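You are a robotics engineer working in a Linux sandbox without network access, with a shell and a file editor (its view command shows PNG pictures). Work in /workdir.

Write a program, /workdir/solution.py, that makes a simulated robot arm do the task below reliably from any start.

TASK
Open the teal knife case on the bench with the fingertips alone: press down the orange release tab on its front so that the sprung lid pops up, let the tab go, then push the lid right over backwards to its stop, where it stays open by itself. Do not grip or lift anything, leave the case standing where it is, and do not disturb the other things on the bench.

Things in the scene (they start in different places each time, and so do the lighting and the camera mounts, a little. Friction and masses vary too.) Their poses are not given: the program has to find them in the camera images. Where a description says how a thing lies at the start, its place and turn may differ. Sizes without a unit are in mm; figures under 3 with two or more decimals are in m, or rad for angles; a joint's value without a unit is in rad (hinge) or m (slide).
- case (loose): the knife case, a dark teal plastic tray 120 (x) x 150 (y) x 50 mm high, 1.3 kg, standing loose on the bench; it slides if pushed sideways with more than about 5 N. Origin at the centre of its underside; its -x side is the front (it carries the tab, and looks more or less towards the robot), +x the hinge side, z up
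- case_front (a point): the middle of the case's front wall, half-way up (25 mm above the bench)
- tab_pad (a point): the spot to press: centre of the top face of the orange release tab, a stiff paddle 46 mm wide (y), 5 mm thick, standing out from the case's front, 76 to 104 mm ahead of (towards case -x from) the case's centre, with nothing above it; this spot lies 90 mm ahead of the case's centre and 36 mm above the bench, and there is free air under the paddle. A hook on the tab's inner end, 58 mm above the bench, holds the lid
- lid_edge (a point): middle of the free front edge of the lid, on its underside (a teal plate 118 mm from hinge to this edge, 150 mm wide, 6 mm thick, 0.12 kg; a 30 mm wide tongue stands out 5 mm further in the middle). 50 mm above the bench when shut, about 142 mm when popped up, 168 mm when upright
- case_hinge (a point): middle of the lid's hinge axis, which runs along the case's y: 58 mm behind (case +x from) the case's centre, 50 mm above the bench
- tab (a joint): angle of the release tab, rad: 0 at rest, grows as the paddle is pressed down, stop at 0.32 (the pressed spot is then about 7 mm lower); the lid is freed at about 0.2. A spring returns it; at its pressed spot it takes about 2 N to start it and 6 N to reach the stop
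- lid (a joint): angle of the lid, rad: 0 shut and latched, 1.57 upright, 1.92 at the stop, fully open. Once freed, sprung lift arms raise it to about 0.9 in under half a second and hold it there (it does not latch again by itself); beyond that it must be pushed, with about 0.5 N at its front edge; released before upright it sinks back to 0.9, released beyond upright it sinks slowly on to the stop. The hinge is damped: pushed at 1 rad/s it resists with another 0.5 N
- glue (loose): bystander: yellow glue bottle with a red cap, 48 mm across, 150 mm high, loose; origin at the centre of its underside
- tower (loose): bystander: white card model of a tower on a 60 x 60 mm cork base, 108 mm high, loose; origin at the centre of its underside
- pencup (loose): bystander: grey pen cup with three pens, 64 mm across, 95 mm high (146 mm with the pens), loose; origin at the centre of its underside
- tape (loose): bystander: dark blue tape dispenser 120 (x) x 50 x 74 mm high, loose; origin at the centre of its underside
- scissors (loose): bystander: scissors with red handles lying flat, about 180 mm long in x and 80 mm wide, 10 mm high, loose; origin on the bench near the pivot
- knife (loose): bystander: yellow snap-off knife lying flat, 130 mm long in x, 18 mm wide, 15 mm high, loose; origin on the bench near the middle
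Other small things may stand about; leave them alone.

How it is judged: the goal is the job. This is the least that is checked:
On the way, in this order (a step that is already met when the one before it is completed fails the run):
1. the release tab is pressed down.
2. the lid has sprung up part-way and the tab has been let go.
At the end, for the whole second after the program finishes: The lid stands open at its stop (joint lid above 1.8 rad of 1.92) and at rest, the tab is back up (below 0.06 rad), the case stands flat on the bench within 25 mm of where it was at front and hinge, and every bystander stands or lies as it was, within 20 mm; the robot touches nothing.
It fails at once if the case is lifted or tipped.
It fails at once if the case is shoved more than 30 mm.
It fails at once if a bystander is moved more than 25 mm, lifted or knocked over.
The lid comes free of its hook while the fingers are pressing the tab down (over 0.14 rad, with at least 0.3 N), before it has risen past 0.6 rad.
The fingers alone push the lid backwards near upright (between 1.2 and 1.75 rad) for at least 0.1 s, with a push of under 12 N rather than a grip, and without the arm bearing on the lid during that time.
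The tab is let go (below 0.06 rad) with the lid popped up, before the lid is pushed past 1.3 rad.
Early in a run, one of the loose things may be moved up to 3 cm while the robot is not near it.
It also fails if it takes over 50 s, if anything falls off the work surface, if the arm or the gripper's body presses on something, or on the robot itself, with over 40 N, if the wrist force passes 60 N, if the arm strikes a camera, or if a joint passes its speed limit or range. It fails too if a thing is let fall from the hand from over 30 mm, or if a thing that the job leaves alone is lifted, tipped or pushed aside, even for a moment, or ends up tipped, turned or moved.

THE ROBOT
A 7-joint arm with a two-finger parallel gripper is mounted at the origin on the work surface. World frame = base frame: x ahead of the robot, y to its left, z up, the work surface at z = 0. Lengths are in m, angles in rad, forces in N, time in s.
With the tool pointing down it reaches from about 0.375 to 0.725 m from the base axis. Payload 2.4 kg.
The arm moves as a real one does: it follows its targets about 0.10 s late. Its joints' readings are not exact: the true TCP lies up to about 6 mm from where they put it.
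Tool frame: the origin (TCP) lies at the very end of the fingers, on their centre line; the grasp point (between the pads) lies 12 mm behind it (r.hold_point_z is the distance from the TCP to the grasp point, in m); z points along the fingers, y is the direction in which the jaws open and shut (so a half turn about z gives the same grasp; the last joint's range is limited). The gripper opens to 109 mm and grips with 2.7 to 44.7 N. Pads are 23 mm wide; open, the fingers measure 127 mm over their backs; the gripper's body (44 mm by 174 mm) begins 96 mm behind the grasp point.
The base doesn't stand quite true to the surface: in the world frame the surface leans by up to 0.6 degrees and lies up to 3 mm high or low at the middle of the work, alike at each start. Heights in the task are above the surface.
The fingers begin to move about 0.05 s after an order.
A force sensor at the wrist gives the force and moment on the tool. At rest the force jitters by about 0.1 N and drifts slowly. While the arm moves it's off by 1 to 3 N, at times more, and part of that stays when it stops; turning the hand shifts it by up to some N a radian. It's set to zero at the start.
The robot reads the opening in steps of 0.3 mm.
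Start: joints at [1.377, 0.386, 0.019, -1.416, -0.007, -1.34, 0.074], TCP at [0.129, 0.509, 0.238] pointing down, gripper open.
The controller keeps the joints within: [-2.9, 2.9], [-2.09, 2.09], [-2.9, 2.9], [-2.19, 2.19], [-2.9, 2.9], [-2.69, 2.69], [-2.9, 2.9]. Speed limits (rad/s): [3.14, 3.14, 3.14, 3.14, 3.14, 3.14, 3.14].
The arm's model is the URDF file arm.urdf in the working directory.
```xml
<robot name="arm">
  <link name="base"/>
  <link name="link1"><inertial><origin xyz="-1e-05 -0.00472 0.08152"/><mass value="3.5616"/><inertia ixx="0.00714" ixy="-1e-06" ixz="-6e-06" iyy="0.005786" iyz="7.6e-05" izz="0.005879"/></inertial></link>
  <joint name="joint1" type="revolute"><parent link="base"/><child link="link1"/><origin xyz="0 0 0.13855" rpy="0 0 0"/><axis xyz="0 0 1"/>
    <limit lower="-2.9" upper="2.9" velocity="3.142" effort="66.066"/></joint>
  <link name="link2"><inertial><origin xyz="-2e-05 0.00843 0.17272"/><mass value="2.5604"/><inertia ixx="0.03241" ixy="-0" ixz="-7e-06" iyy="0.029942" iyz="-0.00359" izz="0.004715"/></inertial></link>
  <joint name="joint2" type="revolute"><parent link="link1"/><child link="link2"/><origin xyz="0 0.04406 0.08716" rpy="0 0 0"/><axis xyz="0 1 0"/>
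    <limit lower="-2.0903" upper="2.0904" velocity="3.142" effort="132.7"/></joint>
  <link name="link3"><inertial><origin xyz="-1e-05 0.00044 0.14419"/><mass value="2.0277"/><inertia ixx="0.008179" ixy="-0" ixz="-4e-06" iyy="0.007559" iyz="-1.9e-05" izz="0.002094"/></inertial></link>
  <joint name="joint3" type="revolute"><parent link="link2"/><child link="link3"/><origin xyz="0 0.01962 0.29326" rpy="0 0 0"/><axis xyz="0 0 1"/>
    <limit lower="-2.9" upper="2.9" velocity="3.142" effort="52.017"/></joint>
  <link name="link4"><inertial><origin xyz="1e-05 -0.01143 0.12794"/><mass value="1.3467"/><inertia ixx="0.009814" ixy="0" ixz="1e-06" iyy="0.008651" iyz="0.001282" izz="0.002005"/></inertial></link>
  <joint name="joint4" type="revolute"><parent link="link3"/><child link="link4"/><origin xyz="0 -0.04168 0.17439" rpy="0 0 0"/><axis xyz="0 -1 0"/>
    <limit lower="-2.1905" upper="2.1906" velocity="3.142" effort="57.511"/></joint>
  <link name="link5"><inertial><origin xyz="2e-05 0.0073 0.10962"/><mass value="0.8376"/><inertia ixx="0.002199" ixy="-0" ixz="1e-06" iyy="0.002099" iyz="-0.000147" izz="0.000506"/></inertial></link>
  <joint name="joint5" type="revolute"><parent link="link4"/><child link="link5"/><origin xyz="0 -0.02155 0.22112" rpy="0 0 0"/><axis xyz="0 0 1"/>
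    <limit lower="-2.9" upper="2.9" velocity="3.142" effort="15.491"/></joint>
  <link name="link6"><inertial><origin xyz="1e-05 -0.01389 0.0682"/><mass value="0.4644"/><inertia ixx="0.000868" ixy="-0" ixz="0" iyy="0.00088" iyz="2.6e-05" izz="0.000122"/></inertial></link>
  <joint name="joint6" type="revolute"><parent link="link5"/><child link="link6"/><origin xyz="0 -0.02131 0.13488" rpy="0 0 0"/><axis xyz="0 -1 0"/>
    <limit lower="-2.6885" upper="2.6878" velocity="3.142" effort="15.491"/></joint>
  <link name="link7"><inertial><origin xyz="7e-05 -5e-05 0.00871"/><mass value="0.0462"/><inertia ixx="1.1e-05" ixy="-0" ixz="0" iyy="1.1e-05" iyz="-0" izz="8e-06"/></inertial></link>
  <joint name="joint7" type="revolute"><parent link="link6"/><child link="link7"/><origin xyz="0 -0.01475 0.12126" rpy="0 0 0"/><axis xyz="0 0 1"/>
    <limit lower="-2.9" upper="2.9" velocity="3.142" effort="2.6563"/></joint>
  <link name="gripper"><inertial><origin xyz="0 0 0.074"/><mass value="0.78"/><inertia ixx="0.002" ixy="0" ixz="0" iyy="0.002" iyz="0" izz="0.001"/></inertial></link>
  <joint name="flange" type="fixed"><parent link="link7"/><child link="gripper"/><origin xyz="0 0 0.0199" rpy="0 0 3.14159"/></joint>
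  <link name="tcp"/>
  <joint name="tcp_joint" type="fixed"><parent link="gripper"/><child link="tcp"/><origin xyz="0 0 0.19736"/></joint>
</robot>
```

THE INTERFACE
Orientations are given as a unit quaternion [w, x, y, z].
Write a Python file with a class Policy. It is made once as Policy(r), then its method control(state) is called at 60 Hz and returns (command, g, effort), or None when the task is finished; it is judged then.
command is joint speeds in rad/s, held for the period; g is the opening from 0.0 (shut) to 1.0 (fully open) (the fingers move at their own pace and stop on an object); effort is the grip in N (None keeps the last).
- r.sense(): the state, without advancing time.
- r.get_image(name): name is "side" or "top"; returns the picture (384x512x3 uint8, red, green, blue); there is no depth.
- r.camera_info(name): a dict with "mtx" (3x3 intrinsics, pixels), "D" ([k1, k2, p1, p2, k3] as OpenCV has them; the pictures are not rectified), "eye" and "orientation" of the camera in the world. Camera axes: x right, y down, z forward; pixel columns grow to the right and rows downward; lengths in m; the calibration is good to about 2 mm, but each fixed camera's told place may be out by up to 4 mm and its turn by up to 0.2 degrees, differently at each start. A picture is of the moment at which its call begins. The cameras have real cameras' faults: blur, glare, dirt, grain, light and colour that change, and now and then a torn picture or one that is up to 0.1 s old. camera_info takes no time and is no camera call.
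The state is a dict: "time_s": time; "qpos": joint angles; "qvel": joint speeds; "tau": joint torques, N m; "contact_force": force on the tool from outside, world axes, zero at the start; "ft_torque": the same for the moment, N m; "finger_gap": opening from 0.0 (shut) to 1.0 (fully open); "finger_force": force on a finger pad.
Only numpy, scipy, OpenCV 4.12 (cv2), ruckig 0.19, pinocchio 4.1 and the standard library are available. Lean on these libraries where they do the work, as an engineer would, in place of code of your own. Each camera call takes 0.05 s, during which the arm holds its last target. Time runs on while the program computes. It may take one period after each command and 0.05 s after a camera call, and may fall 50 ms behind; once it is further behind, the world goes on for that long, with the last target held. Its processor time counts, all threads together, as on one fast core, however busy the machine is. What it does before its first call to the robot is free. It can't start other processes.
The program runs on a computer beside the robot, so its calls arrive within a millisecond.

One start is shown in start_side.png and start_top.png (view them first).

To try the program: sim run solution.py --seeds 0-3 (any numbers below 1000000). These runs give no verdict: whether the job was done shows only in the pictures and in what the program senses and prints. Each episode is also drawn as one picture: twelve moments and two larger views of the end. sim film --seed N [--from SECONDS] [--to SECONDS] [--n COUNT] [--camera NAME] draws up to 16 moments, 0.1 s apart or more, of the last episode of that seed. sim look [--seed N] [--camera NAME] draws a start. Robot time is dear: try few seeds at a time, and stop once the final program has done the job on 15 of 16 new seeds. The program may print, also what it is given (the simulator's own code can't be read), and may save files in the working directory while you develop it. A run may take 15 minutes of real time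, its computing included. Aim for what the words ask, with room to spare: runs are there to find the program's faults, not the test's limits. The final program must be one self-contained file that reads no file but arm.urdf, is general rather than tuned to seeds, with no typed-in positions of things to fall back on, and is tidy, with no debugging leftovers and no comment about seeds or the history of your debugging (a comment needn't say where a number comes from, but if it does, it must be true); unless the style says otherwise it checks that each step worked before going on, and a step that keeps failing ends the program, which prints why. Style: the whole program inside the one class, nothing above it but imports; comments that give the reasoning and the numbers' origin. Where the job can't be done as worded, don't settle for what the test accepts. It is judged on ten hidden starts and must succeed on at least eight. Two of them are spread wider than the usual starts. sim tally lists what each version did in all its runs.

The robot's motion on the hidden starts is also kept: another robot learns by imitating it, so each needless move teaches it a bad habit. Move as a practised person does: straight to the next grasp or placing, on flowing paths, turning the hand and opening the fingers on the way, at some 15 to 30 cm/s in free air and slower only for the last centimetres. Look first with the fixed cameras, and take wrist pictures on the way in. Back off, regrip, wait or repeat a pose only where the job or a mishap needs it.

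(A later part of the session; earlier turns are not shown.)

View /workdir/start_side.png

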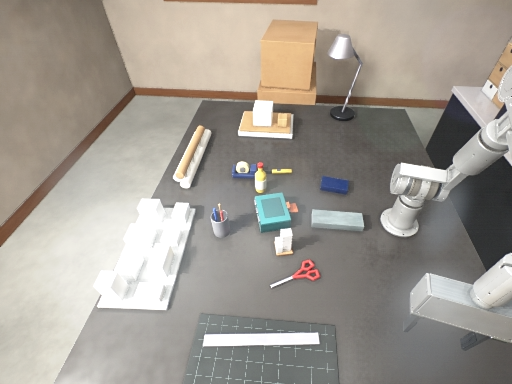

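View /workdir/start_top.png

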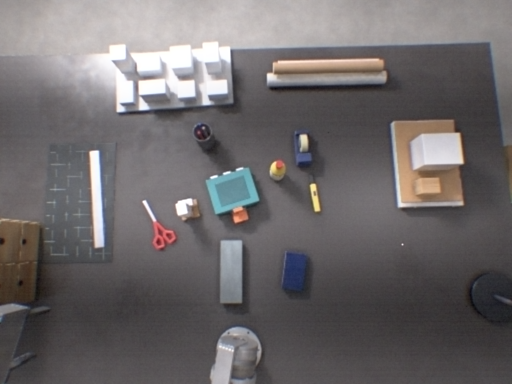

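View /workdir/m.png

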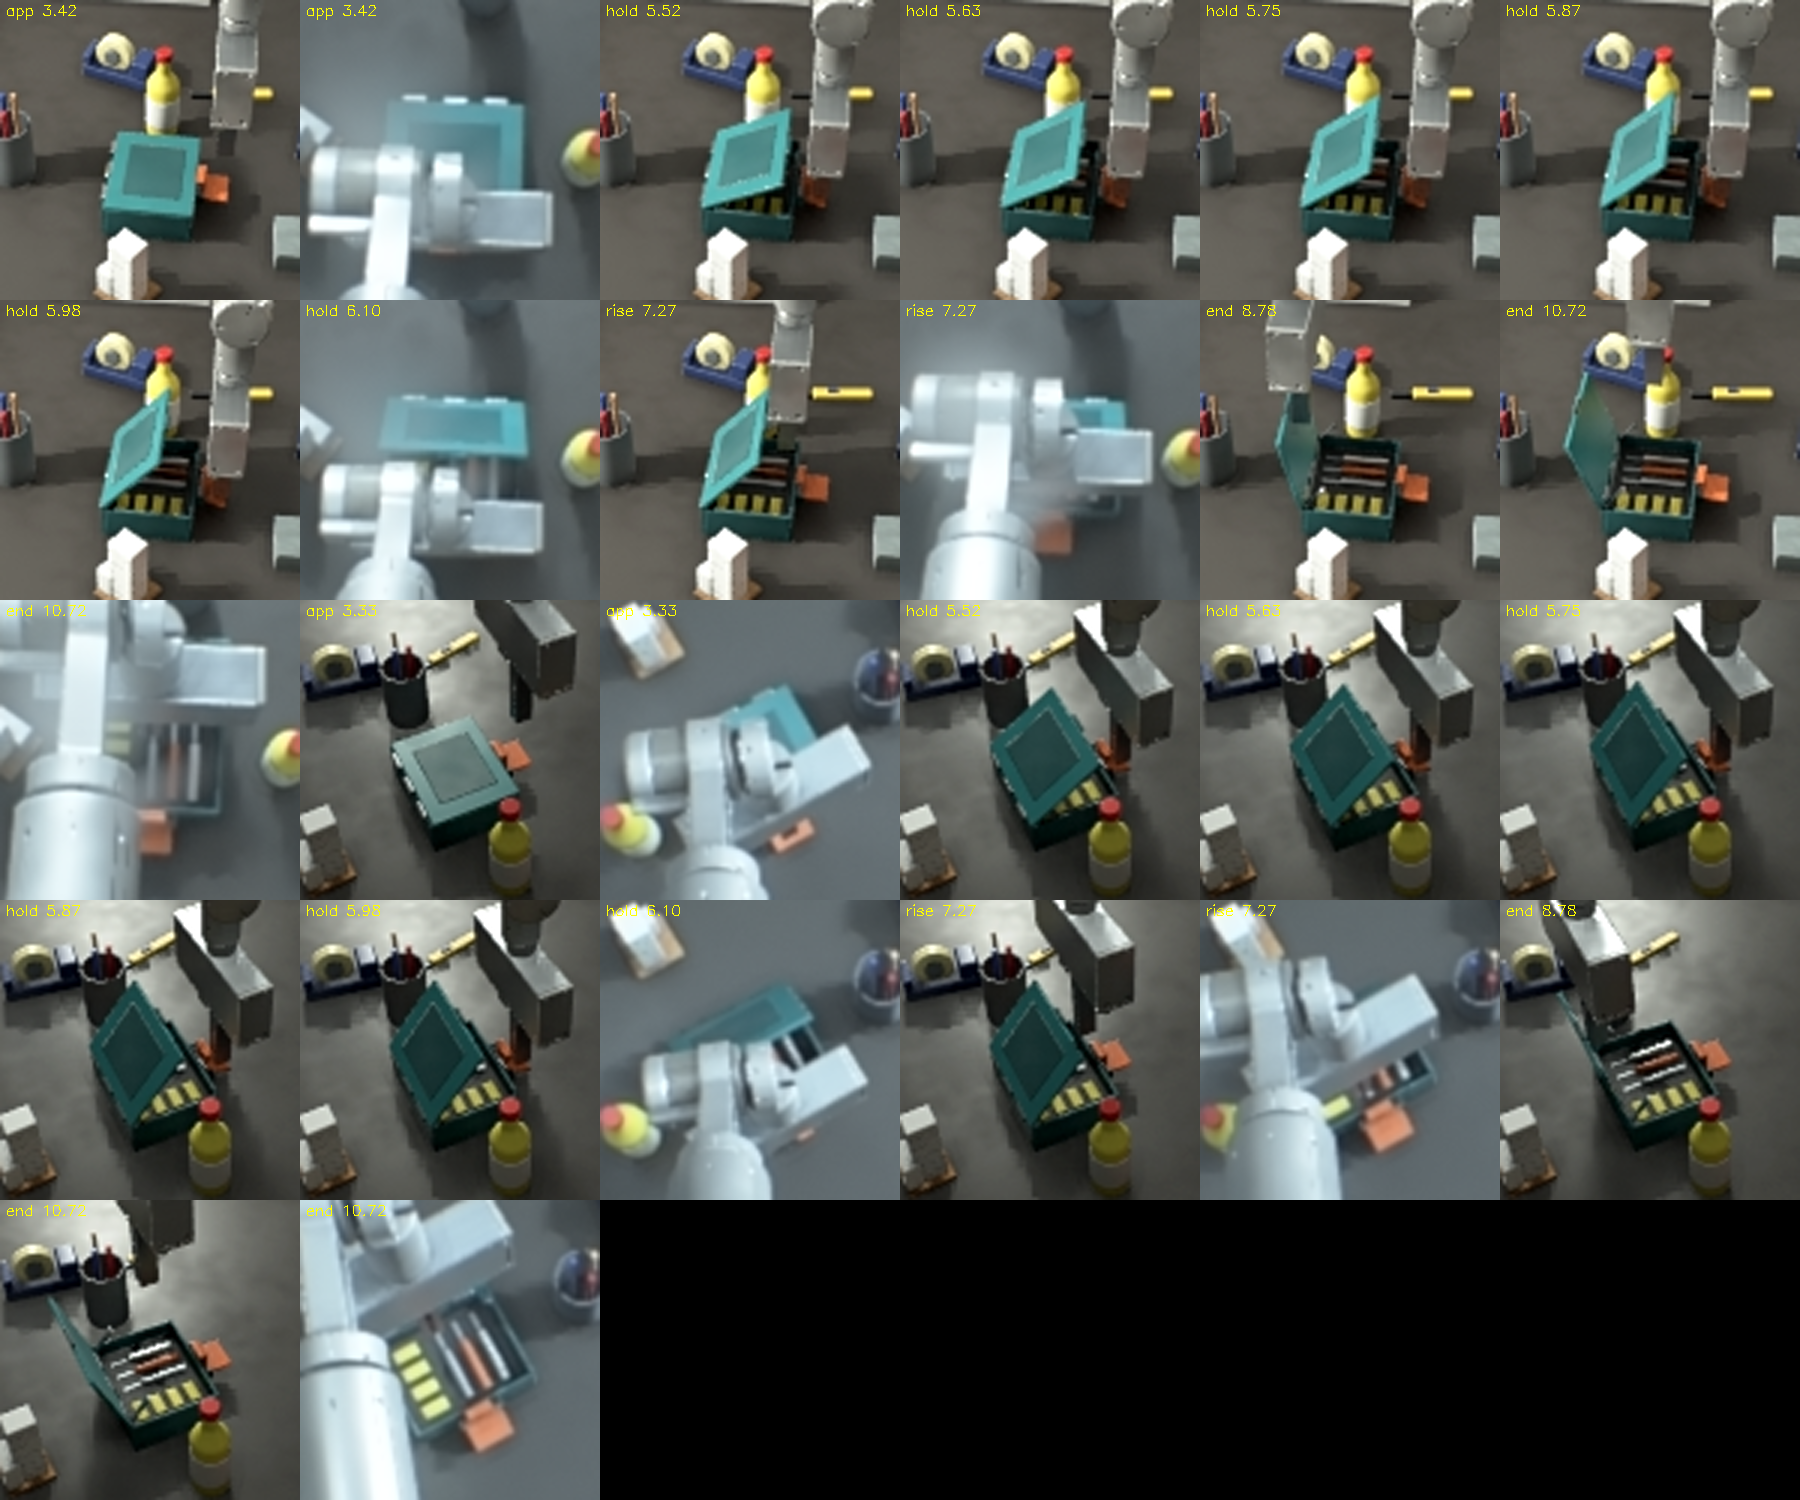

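```bash
cd /workdir; cat > solution.py <<'E'
from collections import deque

import cv2
import numpy as np
import pinocchio as pin
import ruckig
from scipy.interpolate import BPoly, CubicSpline
from scipy.optimize import lsq_linear
from scipy.spatial.transform import Rotation


class Policy:
    """Open the knife case with the shut fingers, pointing down throughout.

    Find the case with both cameras, swing over and press the tab by feel, see
    that the lid has popped, then rise in one curve that lets the tab go and
    carries the lid over until its stop is felt.

    A pose is the case's (x, y, yaw) in the world. The case frame is the task's:
    x towards the hinge, z up from the bench. Units are m, rad, N and s.
    """

    DT = 1 / 60
    TRIES = 3

    # The case, from the task's description.
    HINGE_X, HINGE_Z = 0.058, 0.050
    LID_LENGTH, LID_THICKNESS, LID_STOP = 0.118, 0.006, 1.92
    TAB_Z = 0.036

    # The jaws shut along the case's y, so half a pad's width (23 mm) lies ahead
    # of the TCP. The tab slopes away as it sinks, which makes this leading edge
    # of the fingertips the part that touches both tab and lid. Places for the
    # hand are therefore given as (x, z) of that edge in the case frame.
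    TIP_AHEAD = 0.0115
    # Near the middle of the paddle (-104 to -76 mm): cameras and arm together
    # may be 10 mm out and the edge still lands on it.
    PRESS_X = -0.088
    # Last look from here, well above the hook (58 mm).
    HOVER_Z = 0.100
    # Feeling starts 15 mm above the tab, more than arm (6 mm) and bench are out.
    FEEL_Z = 0.051
    # From above the tab, over the hook, to the popped lid's tongue (x = -18 mm,
    # z = 146 mm), met 23 mm above the tips, and on to 9 mm short of the stop.
    # The pads grip well enough to jam the lid if its edge had to slide up them,
    # so the path climbs a little more steeply than that edge's arc.
    LID_PATH = ((-0.082, 0.072), (-0.066, 0.088), (-0.042, 0.104), (-0.0185, 0.123),
                (0.005, 0.141), (0.030, 0.153), (0.058, 0.157), (0.086, 0.152))

    # Speeds. The arm runs on for 0.1 s, so stiff stops are met at about 1 cm/s.
    FREE_SPEED, NEAR_SPEED, PUSH_SPEED = 0.28, 0.20, 0.11
    FEEL_SPEED, CREEP_SPEED = 0.020, 0.010

    # Width of an edge in each camera's colour channels, in pixels.
    BLUR = {"top": 2.0, "side": 1.0}

    def __init__(self, r):
        cv2.setNumThreads(1)
        self.r = r
        self.model = pin.buildModelFromUrdf("arm.urdf")
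        self.data = self.model.createData()
        self.tcp = self.model.getFrameId("tcp")
        self.q_min = self.model.lowerPositionLimit + 0.02
        self.q_max = self.model.upperPositionLimit - 0.02
        self.q_max[3] = -0.4  # keeps the elbow bent, clear of its singularity
        self.cameras = {name: r.camera_info(name) for name in self.BLUR}
        self.wrenches = deque(maxlen=24)  # the last 0.4 s of force and moment
        self.zero = np.zeros(6)
        self.lift = 0.0  # height of the bench as the arm finds it
        self.job = self.run()

    def control(self, state):
        self.state = state
        self.wrenches.append(np.r_[state["contact_force"], state["ft_torque"]])
        try:
            speeds = next(self.job, None)
        except RuntimeError as why:
            print(f"Stopped: {why}")
            return None
        # The fingers shut on the way in and stay shut, to make one firm tip.
        return None if speeds is None else (speeds, 0.0, 10.0)

    # ---- The job: generators that yield one joint-speed command per period ----

    def run(self):
        self.q = np.array(self.state["qpos"])
        start = self.forward(self.q)
        self.position, self.rotation = start.translation, start.rotation
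        self.find_case()

        # Stay at the starting height until past the bystanders beside the case
        # (up to 150 mm tall), then curve down in front of it without stopping.
        path = self.bezier(self.position, self.place(self.PRESS_X - 0.04, 0.25),
                           self.place(self.PRESS_X, 0.22), self.place(self.PRESS_X, self.HOVER_Z))
        yield from self.follow(path, self.FREE_SPEED, end=self.PUSH_SPEED)
        yield from self.release_lid(self.PUSH_SPEED)
        yield from self.open_lid()
        print("Done: the lid stands open at its stop.")

    def release_lid(self, speed):
        """From above the tab, press it until the lid is seen to pop up."""
        aim = self.PRESS_X
        for _ in range(self.TRIES):
            if self.case_has_moved():
                aim = self.PRESS_X
            path = self.bezier(self.position, self.position - [0, 0, 0.015],
                               self.place(aim, self.FEEL_Z + 0.025), self.place(aim, self.FEEL_Z))
            touch = None
            clear = yield from self.follow(path, self.PUSH_SPEED, start=speed, end=self.FEEL_SPEED,
                                           blocked=lambda: self.press_force() > 6)
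            if clear:
                touch = yield from self.press()
            if touch is not None:
                # The lid starts up part-way through the press. Pictures may be
                # 0.1 s old, so keep the tab down over a few before giving up.
                for _ in range(4):
                    yield from self.wait(0.08)
                    if self.lid_angle() > 0.3:
                        self.lift = touch - self.TAB_Z
                        return
            if clear and touch is None:
                trouble, aim = "the fingers passed outside it", aim + 0.008
            else:
                trouble, aim = "the fingers met something that did not free the lid", aim - 0.008
            print(f"Tab: {trouble}.")
            above = np.r_[self.position[:2], self.HOVER_Z]
            yield from self.follow(self.bezier(self.position, above), self.NEAR_SPEED)
            speed = 0.0
        raise RuntimeError(f"the tab was not pressed in {self.TRIES} tries; {trouble}.")

    def press(self):
        """Press straight down; return the height of first touch, or None for a miss.

        The force needed depends on how far out the tips have landed, but force
        times depth does not: by the task's figures it is 20 N mm when the lid
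        is freed and 42 N mm at the stop. Ending at 32 lets the arm's lag carry
        the tab gently to about its stop.
        """
        self.zero = np.median(self.wrenches, axis=0)
        touch = self.measured()[2]
        while self.position[2] > self.TAB_Z - 0.020:
            force, height = self.press_force(), self.measured()[2]
            touching = force > 1.2  # above the noise, below the tab's 2 N preload
            if not touching:
                touch = height
            # About 19 N on the paddle's very end would tip the case.
            if force * (touch - height) > 0.032 or force > 12:
                return touch
            speed = self.CREEP_SPEED if touching else self.FEEL_SPEED
            yield self.step(self.position - [0, 0, speed * self.DT])
        return None

    def open_lid(self):
        """Leave the tab, carry the popped lid over to its stop and draw back."""
        lead_in = self.position + [0, 0, 0.020]
        for _ in range(self.TRIES):
            marks = np.array([self.position, lead_in] + [self.place(*p) for p in self.LID_PATH])
            path = self.spline(marks)
            curve = path(np.linspace(0, path.x[-1], 120))
            # Be down to pushing speed by the last mark before the lid.
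            slow = np.linalg.norm(curve - self.place(*self.LID_PATH[2]), axis=1).argmin()
            yield from self.follow(curve[:slow + 1], self.NEAR_SPEED, end=self.PUSH_SPEED)
            # The lid takes about 1 N; the case would slide at about 5 N.
            clear = yield from self.follow(curve[slow:], self.PUSH_SPEED, start=self.PUSH_SPEED,
                                           end=self.CREEP_SPEED, blocked=lambda: self.push_force() > 4)
            at_stop = clear and (yield from self.seat_lid())

            # Back off the lid's face before rising, so as not to drag it.
            back = self.rotation_of(self.pose)[:, 0] * -0.02
            yield from self.follow(self.bezier(self.position, self.position + back,
                                               self.position + 2.5 * back + [0, 0, 0.03 * clear]),
                                   self.NEAR_SPEED)
            yield from self.wait(0.1)
            angle = np.median([self.lid_angle() for _ in range(1 if at_stop else 3)])
            if at_stop and angle > 1.6 or angle > 1.8:
                return
            print(f"Lid: at {angle:.2f} rad after the push.")
            # A lid left short of upright sinks back; meet it again from in front.
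            yield from self.follow(self.bezier(self.position, self.place(-0.07, 0.17),
                                               self.place(self.PRESS_X, 0.08)), self.NEAR_SPEED)
            lead_in = self.position + [0, 0, 0.020]
        raise RuntimeError(f"the lid would not stay open in {self.TRIES} tries.")

    def seat_lid(self):
        """Creep on, square to the open lid, until its stop is felt."""
        normal = self.rotation_of(self.pose) @ [np.sin(self.LID_STOP), 0, np.cos(self.LID_STOP)]
        # The stop is expected after 9 mm; allow 13 mm more for errors.
        for _ in range(round(0.022 / self.CREEP_SPEED / self.DT)):
            if self.push_force() > 0.8:
                return True
            yield self.step(self.position + normal * self.CREEP_SPEED * self.DT)
        return False

    # ---- Touch ----

    def wrench(self):
        return np.mean(list(self.wrenches)[-2:], axis=0) - self.zero

    def press_force(self):
        return self.wrench()[2]

    def push_force(self):
        """The tips' push along the case's x, from the moment at the wrist.

        The sensor sits about 0.19 m above the tips, and over that lever its
        moment is several times quieter than its force while the arm moves.
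        """
        return self.wrench()[3:] @ self.rotation_of(self.pose)[:, 1] / 0.19

    # ---- Motion ----

    def forward(self, q):
        pin.framesForwardKinematics(self.model, self.data, q)
        return self.data.oMf[self.tcp].copy()

    def measured(self):
        return self.forward(np.asarray(self.state["qpos"])).translation

    def place(self, x, z):
        """The TCP's place that puts the tips' leading edge at (x, z) in the case frame."""
        return self.to_world(self.pose, [x - self.TIP_AHEAD, 0, z + self.lift])

    def step(self, position):
        """Joint speeds that take the arm's target to position and self.rotation."""
        self.position = position
        now = self.forward(self.q)
        jacobian = pin.computeFrameJacobian(self.model, self.data, self.q, self.tcp,
                                            pin.LOCAL_WORLD_ALIGNED)
        error = np.r_[position - now.translation, pin.log3(self.rotation @ now.rotation.T)]
        # Joint 3 stays put, which keeps the elbow up. The others ease into their
        # limits; at the edge of reach the hand tilts and the tips stay on course.
        joints = [0, 1, 3, 4, 5, 6]
        weight = np.array([1, 1, 1, 0.02, 0.02, 0.02])
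        bounds = [np.clip(6 * (limit - self.q), -2, 2)[joints] for limit in (self.q_min, self.q_max)]
        speeds = np.zeros(7)
        speeds[joints] = lsq_linear(jacobian[:, joints] * weight[:, None], error * weight / self.DT,
                                    bounds, method="bvls").x
        self.q += speeds * self.DT
        return speeds

    def follow(self, points, speed, start=0.0, end=0.0, blocked=lambda: False):
        """Run along the points, squaring the hand to the case; False if blocked."""
        path = self.spline(points)
        length = path.x[-1]
        move = ruckig.InputParameter(1)
        move.current_position, move.current_velocity = [0.0], [start]
        move.target_position, move.target_velocity = [length], [end]
        move.max_velocity, move.max_acceleration, move.max_jerk = [speed], [0.5], [4.0]
        timing = ruckig.Trajectory(1)
        ruckig.Ruckig(1).calculate(move, timing)

        # Either half turn of the hand serves; take the nearer.
        first = self.rotation
        turn = min((pin.log3(first.T @ self.rotation_of(self.pose) @ np.diag([s, -s, -1.0]))
                    for s in (1, -1)), key=np.linalg.norm)
        periods = max(1, round(timing.duration / self.DT))
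        for t in np.linspace(0, timing.duration, periods + 1)[1:]:
            if blocked():
                return False
            along = timing.at_time(t)[0][0]
            share = min(1.0, along / (0.85 * length))  # turned before arriving
            self.rotation = first @ pin.exp3(turn * share ** 2 * (3 - 2 * share))
            yield self.step(path(along))
        return True

    def wait(self, seconds):
        for _ in range(round(seconds / self.DT)):
            yield np.zeros(7)

    @staticmethod
    def bezier(*controls):
        return BPoly(np.array(controls)[:, None, :], [0, 1])(np.linspace(0, 1, 60))

    @staticmethod
    def spline(points):
        """A smooth curve through the points, as a function of distance along them."""
        chords = np.linalg.norm(np.diff(points, axis=0), axis=1)
        return CubicSpline(np.r_[0, np.cumsum(chords)], points)

    # ---- Sight ----

    def find_case(self):
        """Average the two cameras' poses, as their mounting errors are independent."""
        for _ in range(5):
            top, side = self.locate("top"), self.locate("side")
            # Mounting errors explain some 15 mm; more means a faulty picture.
            if top is not None and side is not None and self.apart(top, side) < 0.020:
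                self.pose = (top + side) / 2
                self.side_pose = side
                return
        if top is None:
            raise RuntimeError("the shut case was not found in the pictures.")
        self.pose, self.side_pose = top, top

    def case_has_moved(self):
        """Look again from the side (the arm hides the top view) and follow any shift."""
        previous = None
        for _ in range(4):
            side = self.locate("side")
            if side is None:
                continue
            if self.apart(side, self.side_pose) < 0.004:
                return False
            # Two pictures must agree, lest one be torn or the case still moving.
            if previous is not None and self.apart(side, previous) < 0.002:
                self.pose = self.pose + side - self.side_pose
                self.side_pose = side
                return True
            previous = side
        return False

    @staticmethod
    def apart(a, b):
        """How far two poses differ, counting the turn at the tab's radius."""
        return np.linalg.norm((a - b) * [1, 1, 0.09])

    def picture(self, camera):
        """Green minus red: teal is high, orange low, and greys in any light near zero."""
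        image = self.r.get_image(camera).astype(np.float32)
        return image[..., 1] - image[..., 0]

    def locate(self, camera):
        """The shut case's pose from one picture, or None if it is not seen."""
        image = self.picture(camera)
        score, pose = self.search(camera, image)
        return self.refine(camera, image, pose) if score > 0.6 else None

    def search(self, camera, image):
        """Match a lid-and-tab template over a plan view of all the arm can reach."""
        cell, half = 0.005, 24
        xs, ys = np.arange(0.25, 0.95, cell), np.arange(-0.45, 0.45, cell)
        grid = np.stack(np.meshgrid(xs, ys, self.HINGE_Z + self.LID_THICKNESS, indexing="ij"), -1)
        plan = cv2.remap(image, self.project(camera, grid[:, :, 0]).astype(np.float32), None,
                         cv2.INTER_LINEAR, borderMode=cv2.BORDER_REPLICATE)
        u, v = np.mgrid[-half:half + 1, -half:half + 1] * cell
        best = -1.0, None
        for yaw in np.linspace(-1.5, 1.5, 21):  # the front faces the robot, roughly
            x, y = u * np.cos(yaw) + v * np.sin(yaw), v * np.cos(yaw) - u * np.sin(yaw)
            lid = (abs(x) < 0.060) & (abs(y) < 0.075)
            tab = (abs(x + 0.082) < 0.022) & (abs(y) < 0.023)
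            scores = cv2.matchTemplate(plan, lid.astype(np.float32) - tab, cv2.TM_CCOEFF_NORMED)
            _, score, _, (j, i) = cv2.minMaxLoc(scores)
            if score > best[0]:
                best = score, np.array([xs[i + half], ys[j + half], yaw])
        return best

    def refine(self, camera, image, pose):
        """Fit a drawing of the shut case to the picture, to a fraction of a pixel.

        Gauss-Newton on the pose and each part's shade, with Cauchy weights so
        that things standing in front of the case count for little.
        """
        # Back to front: tray, paddle, lid, the lid's darker panel, hook. The
        # panel's and hook's sizes are read off the pictures.
        parts = [self.box(-0.060, 0.060, 0.075, 0, 0.056), self.box(-0.104, -0.070, 0.023, 0.036),
                 self.box(-0.060, 0.058, 0.075, 0.056), self.box(-0.041, 0.039, 0.053, 0.056),
                 self.box(-0.072, -0.062, 0.018, 0.036, 0.060)]
        pixels, values = self.window(camera, image, pose, self.box(-0.104, 0.060, 0.075, 0, 0.056))
        nudge = np.array([0.001, 0.001, 0.01])
        weights = np.ones(len(values))
        for _ in range(6):
            layers = self.draw(camera, pose, parts, pixels)
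            shades = self.solve(layers, values, weights)
            drawing = shades @ layers
            slopes = [shades @ self.draw(camera, pose + d, parts, pixels) - drawing
                      for d in np.diag(nudge)]
            contrast = max(shades[3] - shades[0], 1.0)  # lid against bench
            weights = 1 / (1 + ((values - drawing) / (0.25 * contrast)) ** 2)
            pose = pose + nudge * self.solve(np.r_[slopes, layers], values - drawing, weights)[:3]
        return pose

    def lid_angle(self):
        """The lid angle whose drawing best explains a new side picture."""
        image = self.picture("side")
        pixels, values = self.window("side", image, self.side_pose,
                                     self.box(-0.104, 0.110, 0.075, 0, 0.175))
        # Walls, the tray's inside, paddle and hook.
        tray = self.draw("side", self.side_pose,
                         [self.box(-0.060, 0.060, 0.075, 0, 0.050), self.box(-0.056, 0.056, 0.071, 0.050),
                          self.box(-0.104, -0.062, 0.023, 0.036, 0.045)], pixels)
        plate = self.box(-self.LID_LENGTH, 0, 0.075, 0, self.LID_THICKNESS)
        angles = np.linspace(0, self.LID_STOP, 25)
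        misfits = []
        for angle in angles:
            lid = Rotation.from_euler("y", angle).apply(plate) + [self.HINGE_X, 0, self.HINGE_Z]
            cover = self.cover("side", self.to_world(self.side_pose, lid), pixels)
            layers = np.r_[tray * (1 - cover), [cover]]
            shades = self.solve(layers, values, 1.0)
            misfits.append(np.abs(values - shades @ layers).sum() if shades[-1] > shades[0] else np.inf)
        return angles[np.argmin(misfits)]

    def window(self, camera, image, pose, bounds):
        """Coordinates (2 x n) and values of the pixels round a box in the case frame."""
        corners = self.project(camera, self.to_world(pose, bounds))
        low, high = np.clip([corners.min(0) - 5, corners.max(0) + 6], 0, image.shape[::-1]).astype(int)
        pixels = np.mgrid[low[0]:high[0], low[1]:high[1]].reshape(2, -1)
        return pixels.astype(np.float32), image[pixels[1], pixels[0]]

    def draw(self, camera, pose, parts, pixels):
        """Each pixel's share of the background (row 0) and of each part, painted in order."""
        layers = np.ones((len(parts) + 1, pixels.shape[1]), np.float32)
        for k, part in enumerate(parts, 1):
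            layers[k] = self.cover(camera, self.to_world(pose, part), pixels)
            layers[:k] *= 1 - layers[k]
        return layers

    def cover(self, camera, corners, pixels):
        """How far each pixel is covered by a convex solid's blurred outline."""
        hull = cv2.convexHull(self.project(camera, corners).astype(np.float32))[:, 0]
        edges = np.roll(hull, -1, axis=0) - hull
        inward = np.c_[-edges[:, 1], edges[:, 0]] / np.linalg.norm(edges, axis=1)[:, None]
        depth = inward @ pixels - (inward * hull).sum(1)[:, None]
        return (0.5 + 0.5 * np.tanh(depth / self.BLUR[camera])).prod(0)

    def project(self, camera, points):
        """World points to pixels; these lenses have radial distortion only."""
        info = self.cameras[camera]
        turn = Rotation.from_quat(np.roll(info["orientation"], -1)).as_matrix()
        local = (points - info["eye"]) @ turn
        ray = local[..., :2] / local[..., 2:]
        r2 = (ray ** 2).sum(-1, keepdims=True)
        k1, k2, _, _, k3 = info["D"]
        return ray * (1 + r2 * (k1 + r2 * (k2 + r2 * k3))) * np.diag(info["mtx"])[:2] + info["mtx"][:2, 2]

    @staticmethod
    def solve(rows, values, weights):
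        """Weighted least squares, damped a little in case a part is hidden."""
        weighted = rows * weights
        return np.linalg.solve(weighted @ rows.T + 1e-3 * np.eye(len(rows)), weighted @ values)

    @staticmethod
    def box(x0, x1, half_width, *heights):
        """Corners of a box (two heights) or a level rectangle (one) in the case frame."""
        return np.array([(x, y, z) for x in (x0, x1) for y in (-half_width, half_width) for z in heights])

    @staticmethod
    def rotation_of(pose):
        return pin.utils.rotate("z", float(pose[2]))

    def to_world(self, pose, points):
        return np.asarray(points) @ self.rotation_of(pose).T + [pose[0], pose[1], 0]
E
cat > dbg.py <<'E'

import pickle, sys, time
Base = Policy
class Policy(Base):
    def __init__(s, r):
        class R:
            def __getattr__(_, n): return getattr(r, n)
            def get_image(_, n):
                im = r.get_image(n); s.pics.append((s.state['time_s'], s.ph(), n, im)); return im
        s.pics=[]; s.log=[]; Base.__init__(s, R())
    def ph(s):
        g=s.job; n=[]
        while g is not None: n.append(g.gi_code.co_name); g=g.gi_yieldfrom
        return '/'.join(n[1:])
    def locate(s,c):
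        t=time.process_time(); p=Base.locate(s,c); print('%.2f'%s.state['time_s'],c,None if p is None else p.round(4),'cpu %.3f'%(time.process_time()-t)); return p
    def lid_angle(s):
        t=time.process_time(); p=Base.lid_angle(s); print('%.2f lid %.2f'%(s.state['time_s'],p),'cpu %.3f'%(time.process_time()-t)); return p
    def control(s, st):
        c=Base.control(s,st)
        s.log.append((st['time_s'],s.ph(),s.position.copy(),s.measured(),s.press_force(),s.push_force(),st['qpos'],s.q.copy(),st['contact_force']))
        if c is None:
            k='r%.5f'%s.cameras['top']['eye'][0]; im=s.r.get_image('side')
            pickle.dump(dict(log=s.log,pics=s.pics,info=s.cameras,pose=s.pose,side=s.side_pose),open(f'/workdir/data/{k}.pkl','wb'))
            L=s.log; R=s.rotation_of(s.pose); loc=lambda p:(R.T@(p-[*s.pose[:2],0])+[s.TIP_AHEAD,0,-s.lift])*1e3
            pr=[l for l in L if l[1].startswith('release')]; op=[l for l in L if l[1].startswith('open')]
            if op:
              se=[l for l in op if 'seat' in l[1]] or op[-1:]; far=max(op,key=lambda l:loc(l[3])[0])
              print(k,'lift %.1f depth %.1f Fpress %.1f'%(s.lift*1e3,36-min(loc(l[3])[2] for l in pr+op),max(l[4] for l in pr+op)),'push %.1f'%max([l[5] for l in op if l[0]<se[0][0] and loc(l[3])[2]>90]+[0]),'seat %.2fs peak %.1f at'%(len(se)/60,max(l[5] for l in op if l[0]>=se[0][0])),loc(far[3]).round(1),'q4',np.round([min(l[6][3] for l in L),max(l[6][3] for l in L)],2))
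        return c
E
cat > t.py <<'E'
import pickle,numpy as np,sys,time
from solution import Policy
class R:
    def __init__(s,d): s.d=d
    def camera_info(s,n): return s.d['info'][n]
    def get_image(s,n): return s.im
for k in('p0.33453','p0.31953'):
    d=pickle.load(open(f'data/{k}.pkl','rb'));r=R(d);p=Policy(r)
    for t,ph,n,im in d['pics']:
        if n!='side':continue
        r.im=im
        if ph in('','app'):p.side_pose=p.locate(n);print(p.side_pose)
        t0=time.time();print(round(t,2),ph,p.lid_angle(),round(time.time()-t0,3))
E
python3 t.py
```

```text
[ 0.52017148 -0.06016084 -0.03506606]
0.0  0.0 0.005
[ 0.52018038 -0.06006995 -0.03586722]
3.42 app 0.0 0.005
5.52 hold 0.48 0.004
5.63 hold 0.64 0.004
5.75 hold 0.72 0.005
5.87 hold 0.8 0.005
5.98 hold 0.88 0.004
7.27 rise 0.88 0.005
8.78 end 1.84 0.004
10.72 end 1.92 0.004
[0.57887919 0.05770223 0.49369789]
0.0  0.0 0.006
[0.57892764 0.05762597 0.49294403]
3.33 app 0.0 0.005
5.52 hold 0.64 0.005
5.63 hold 0.8 0.005
5.75 hold 0.88 0.005
5.87 hold 0.88 0.005
5.98 hold 0.88 0.005
7.27 rise 0.88 0.006
8.78 end 1.84 0.007
10.72 end 1.92 0.005
```

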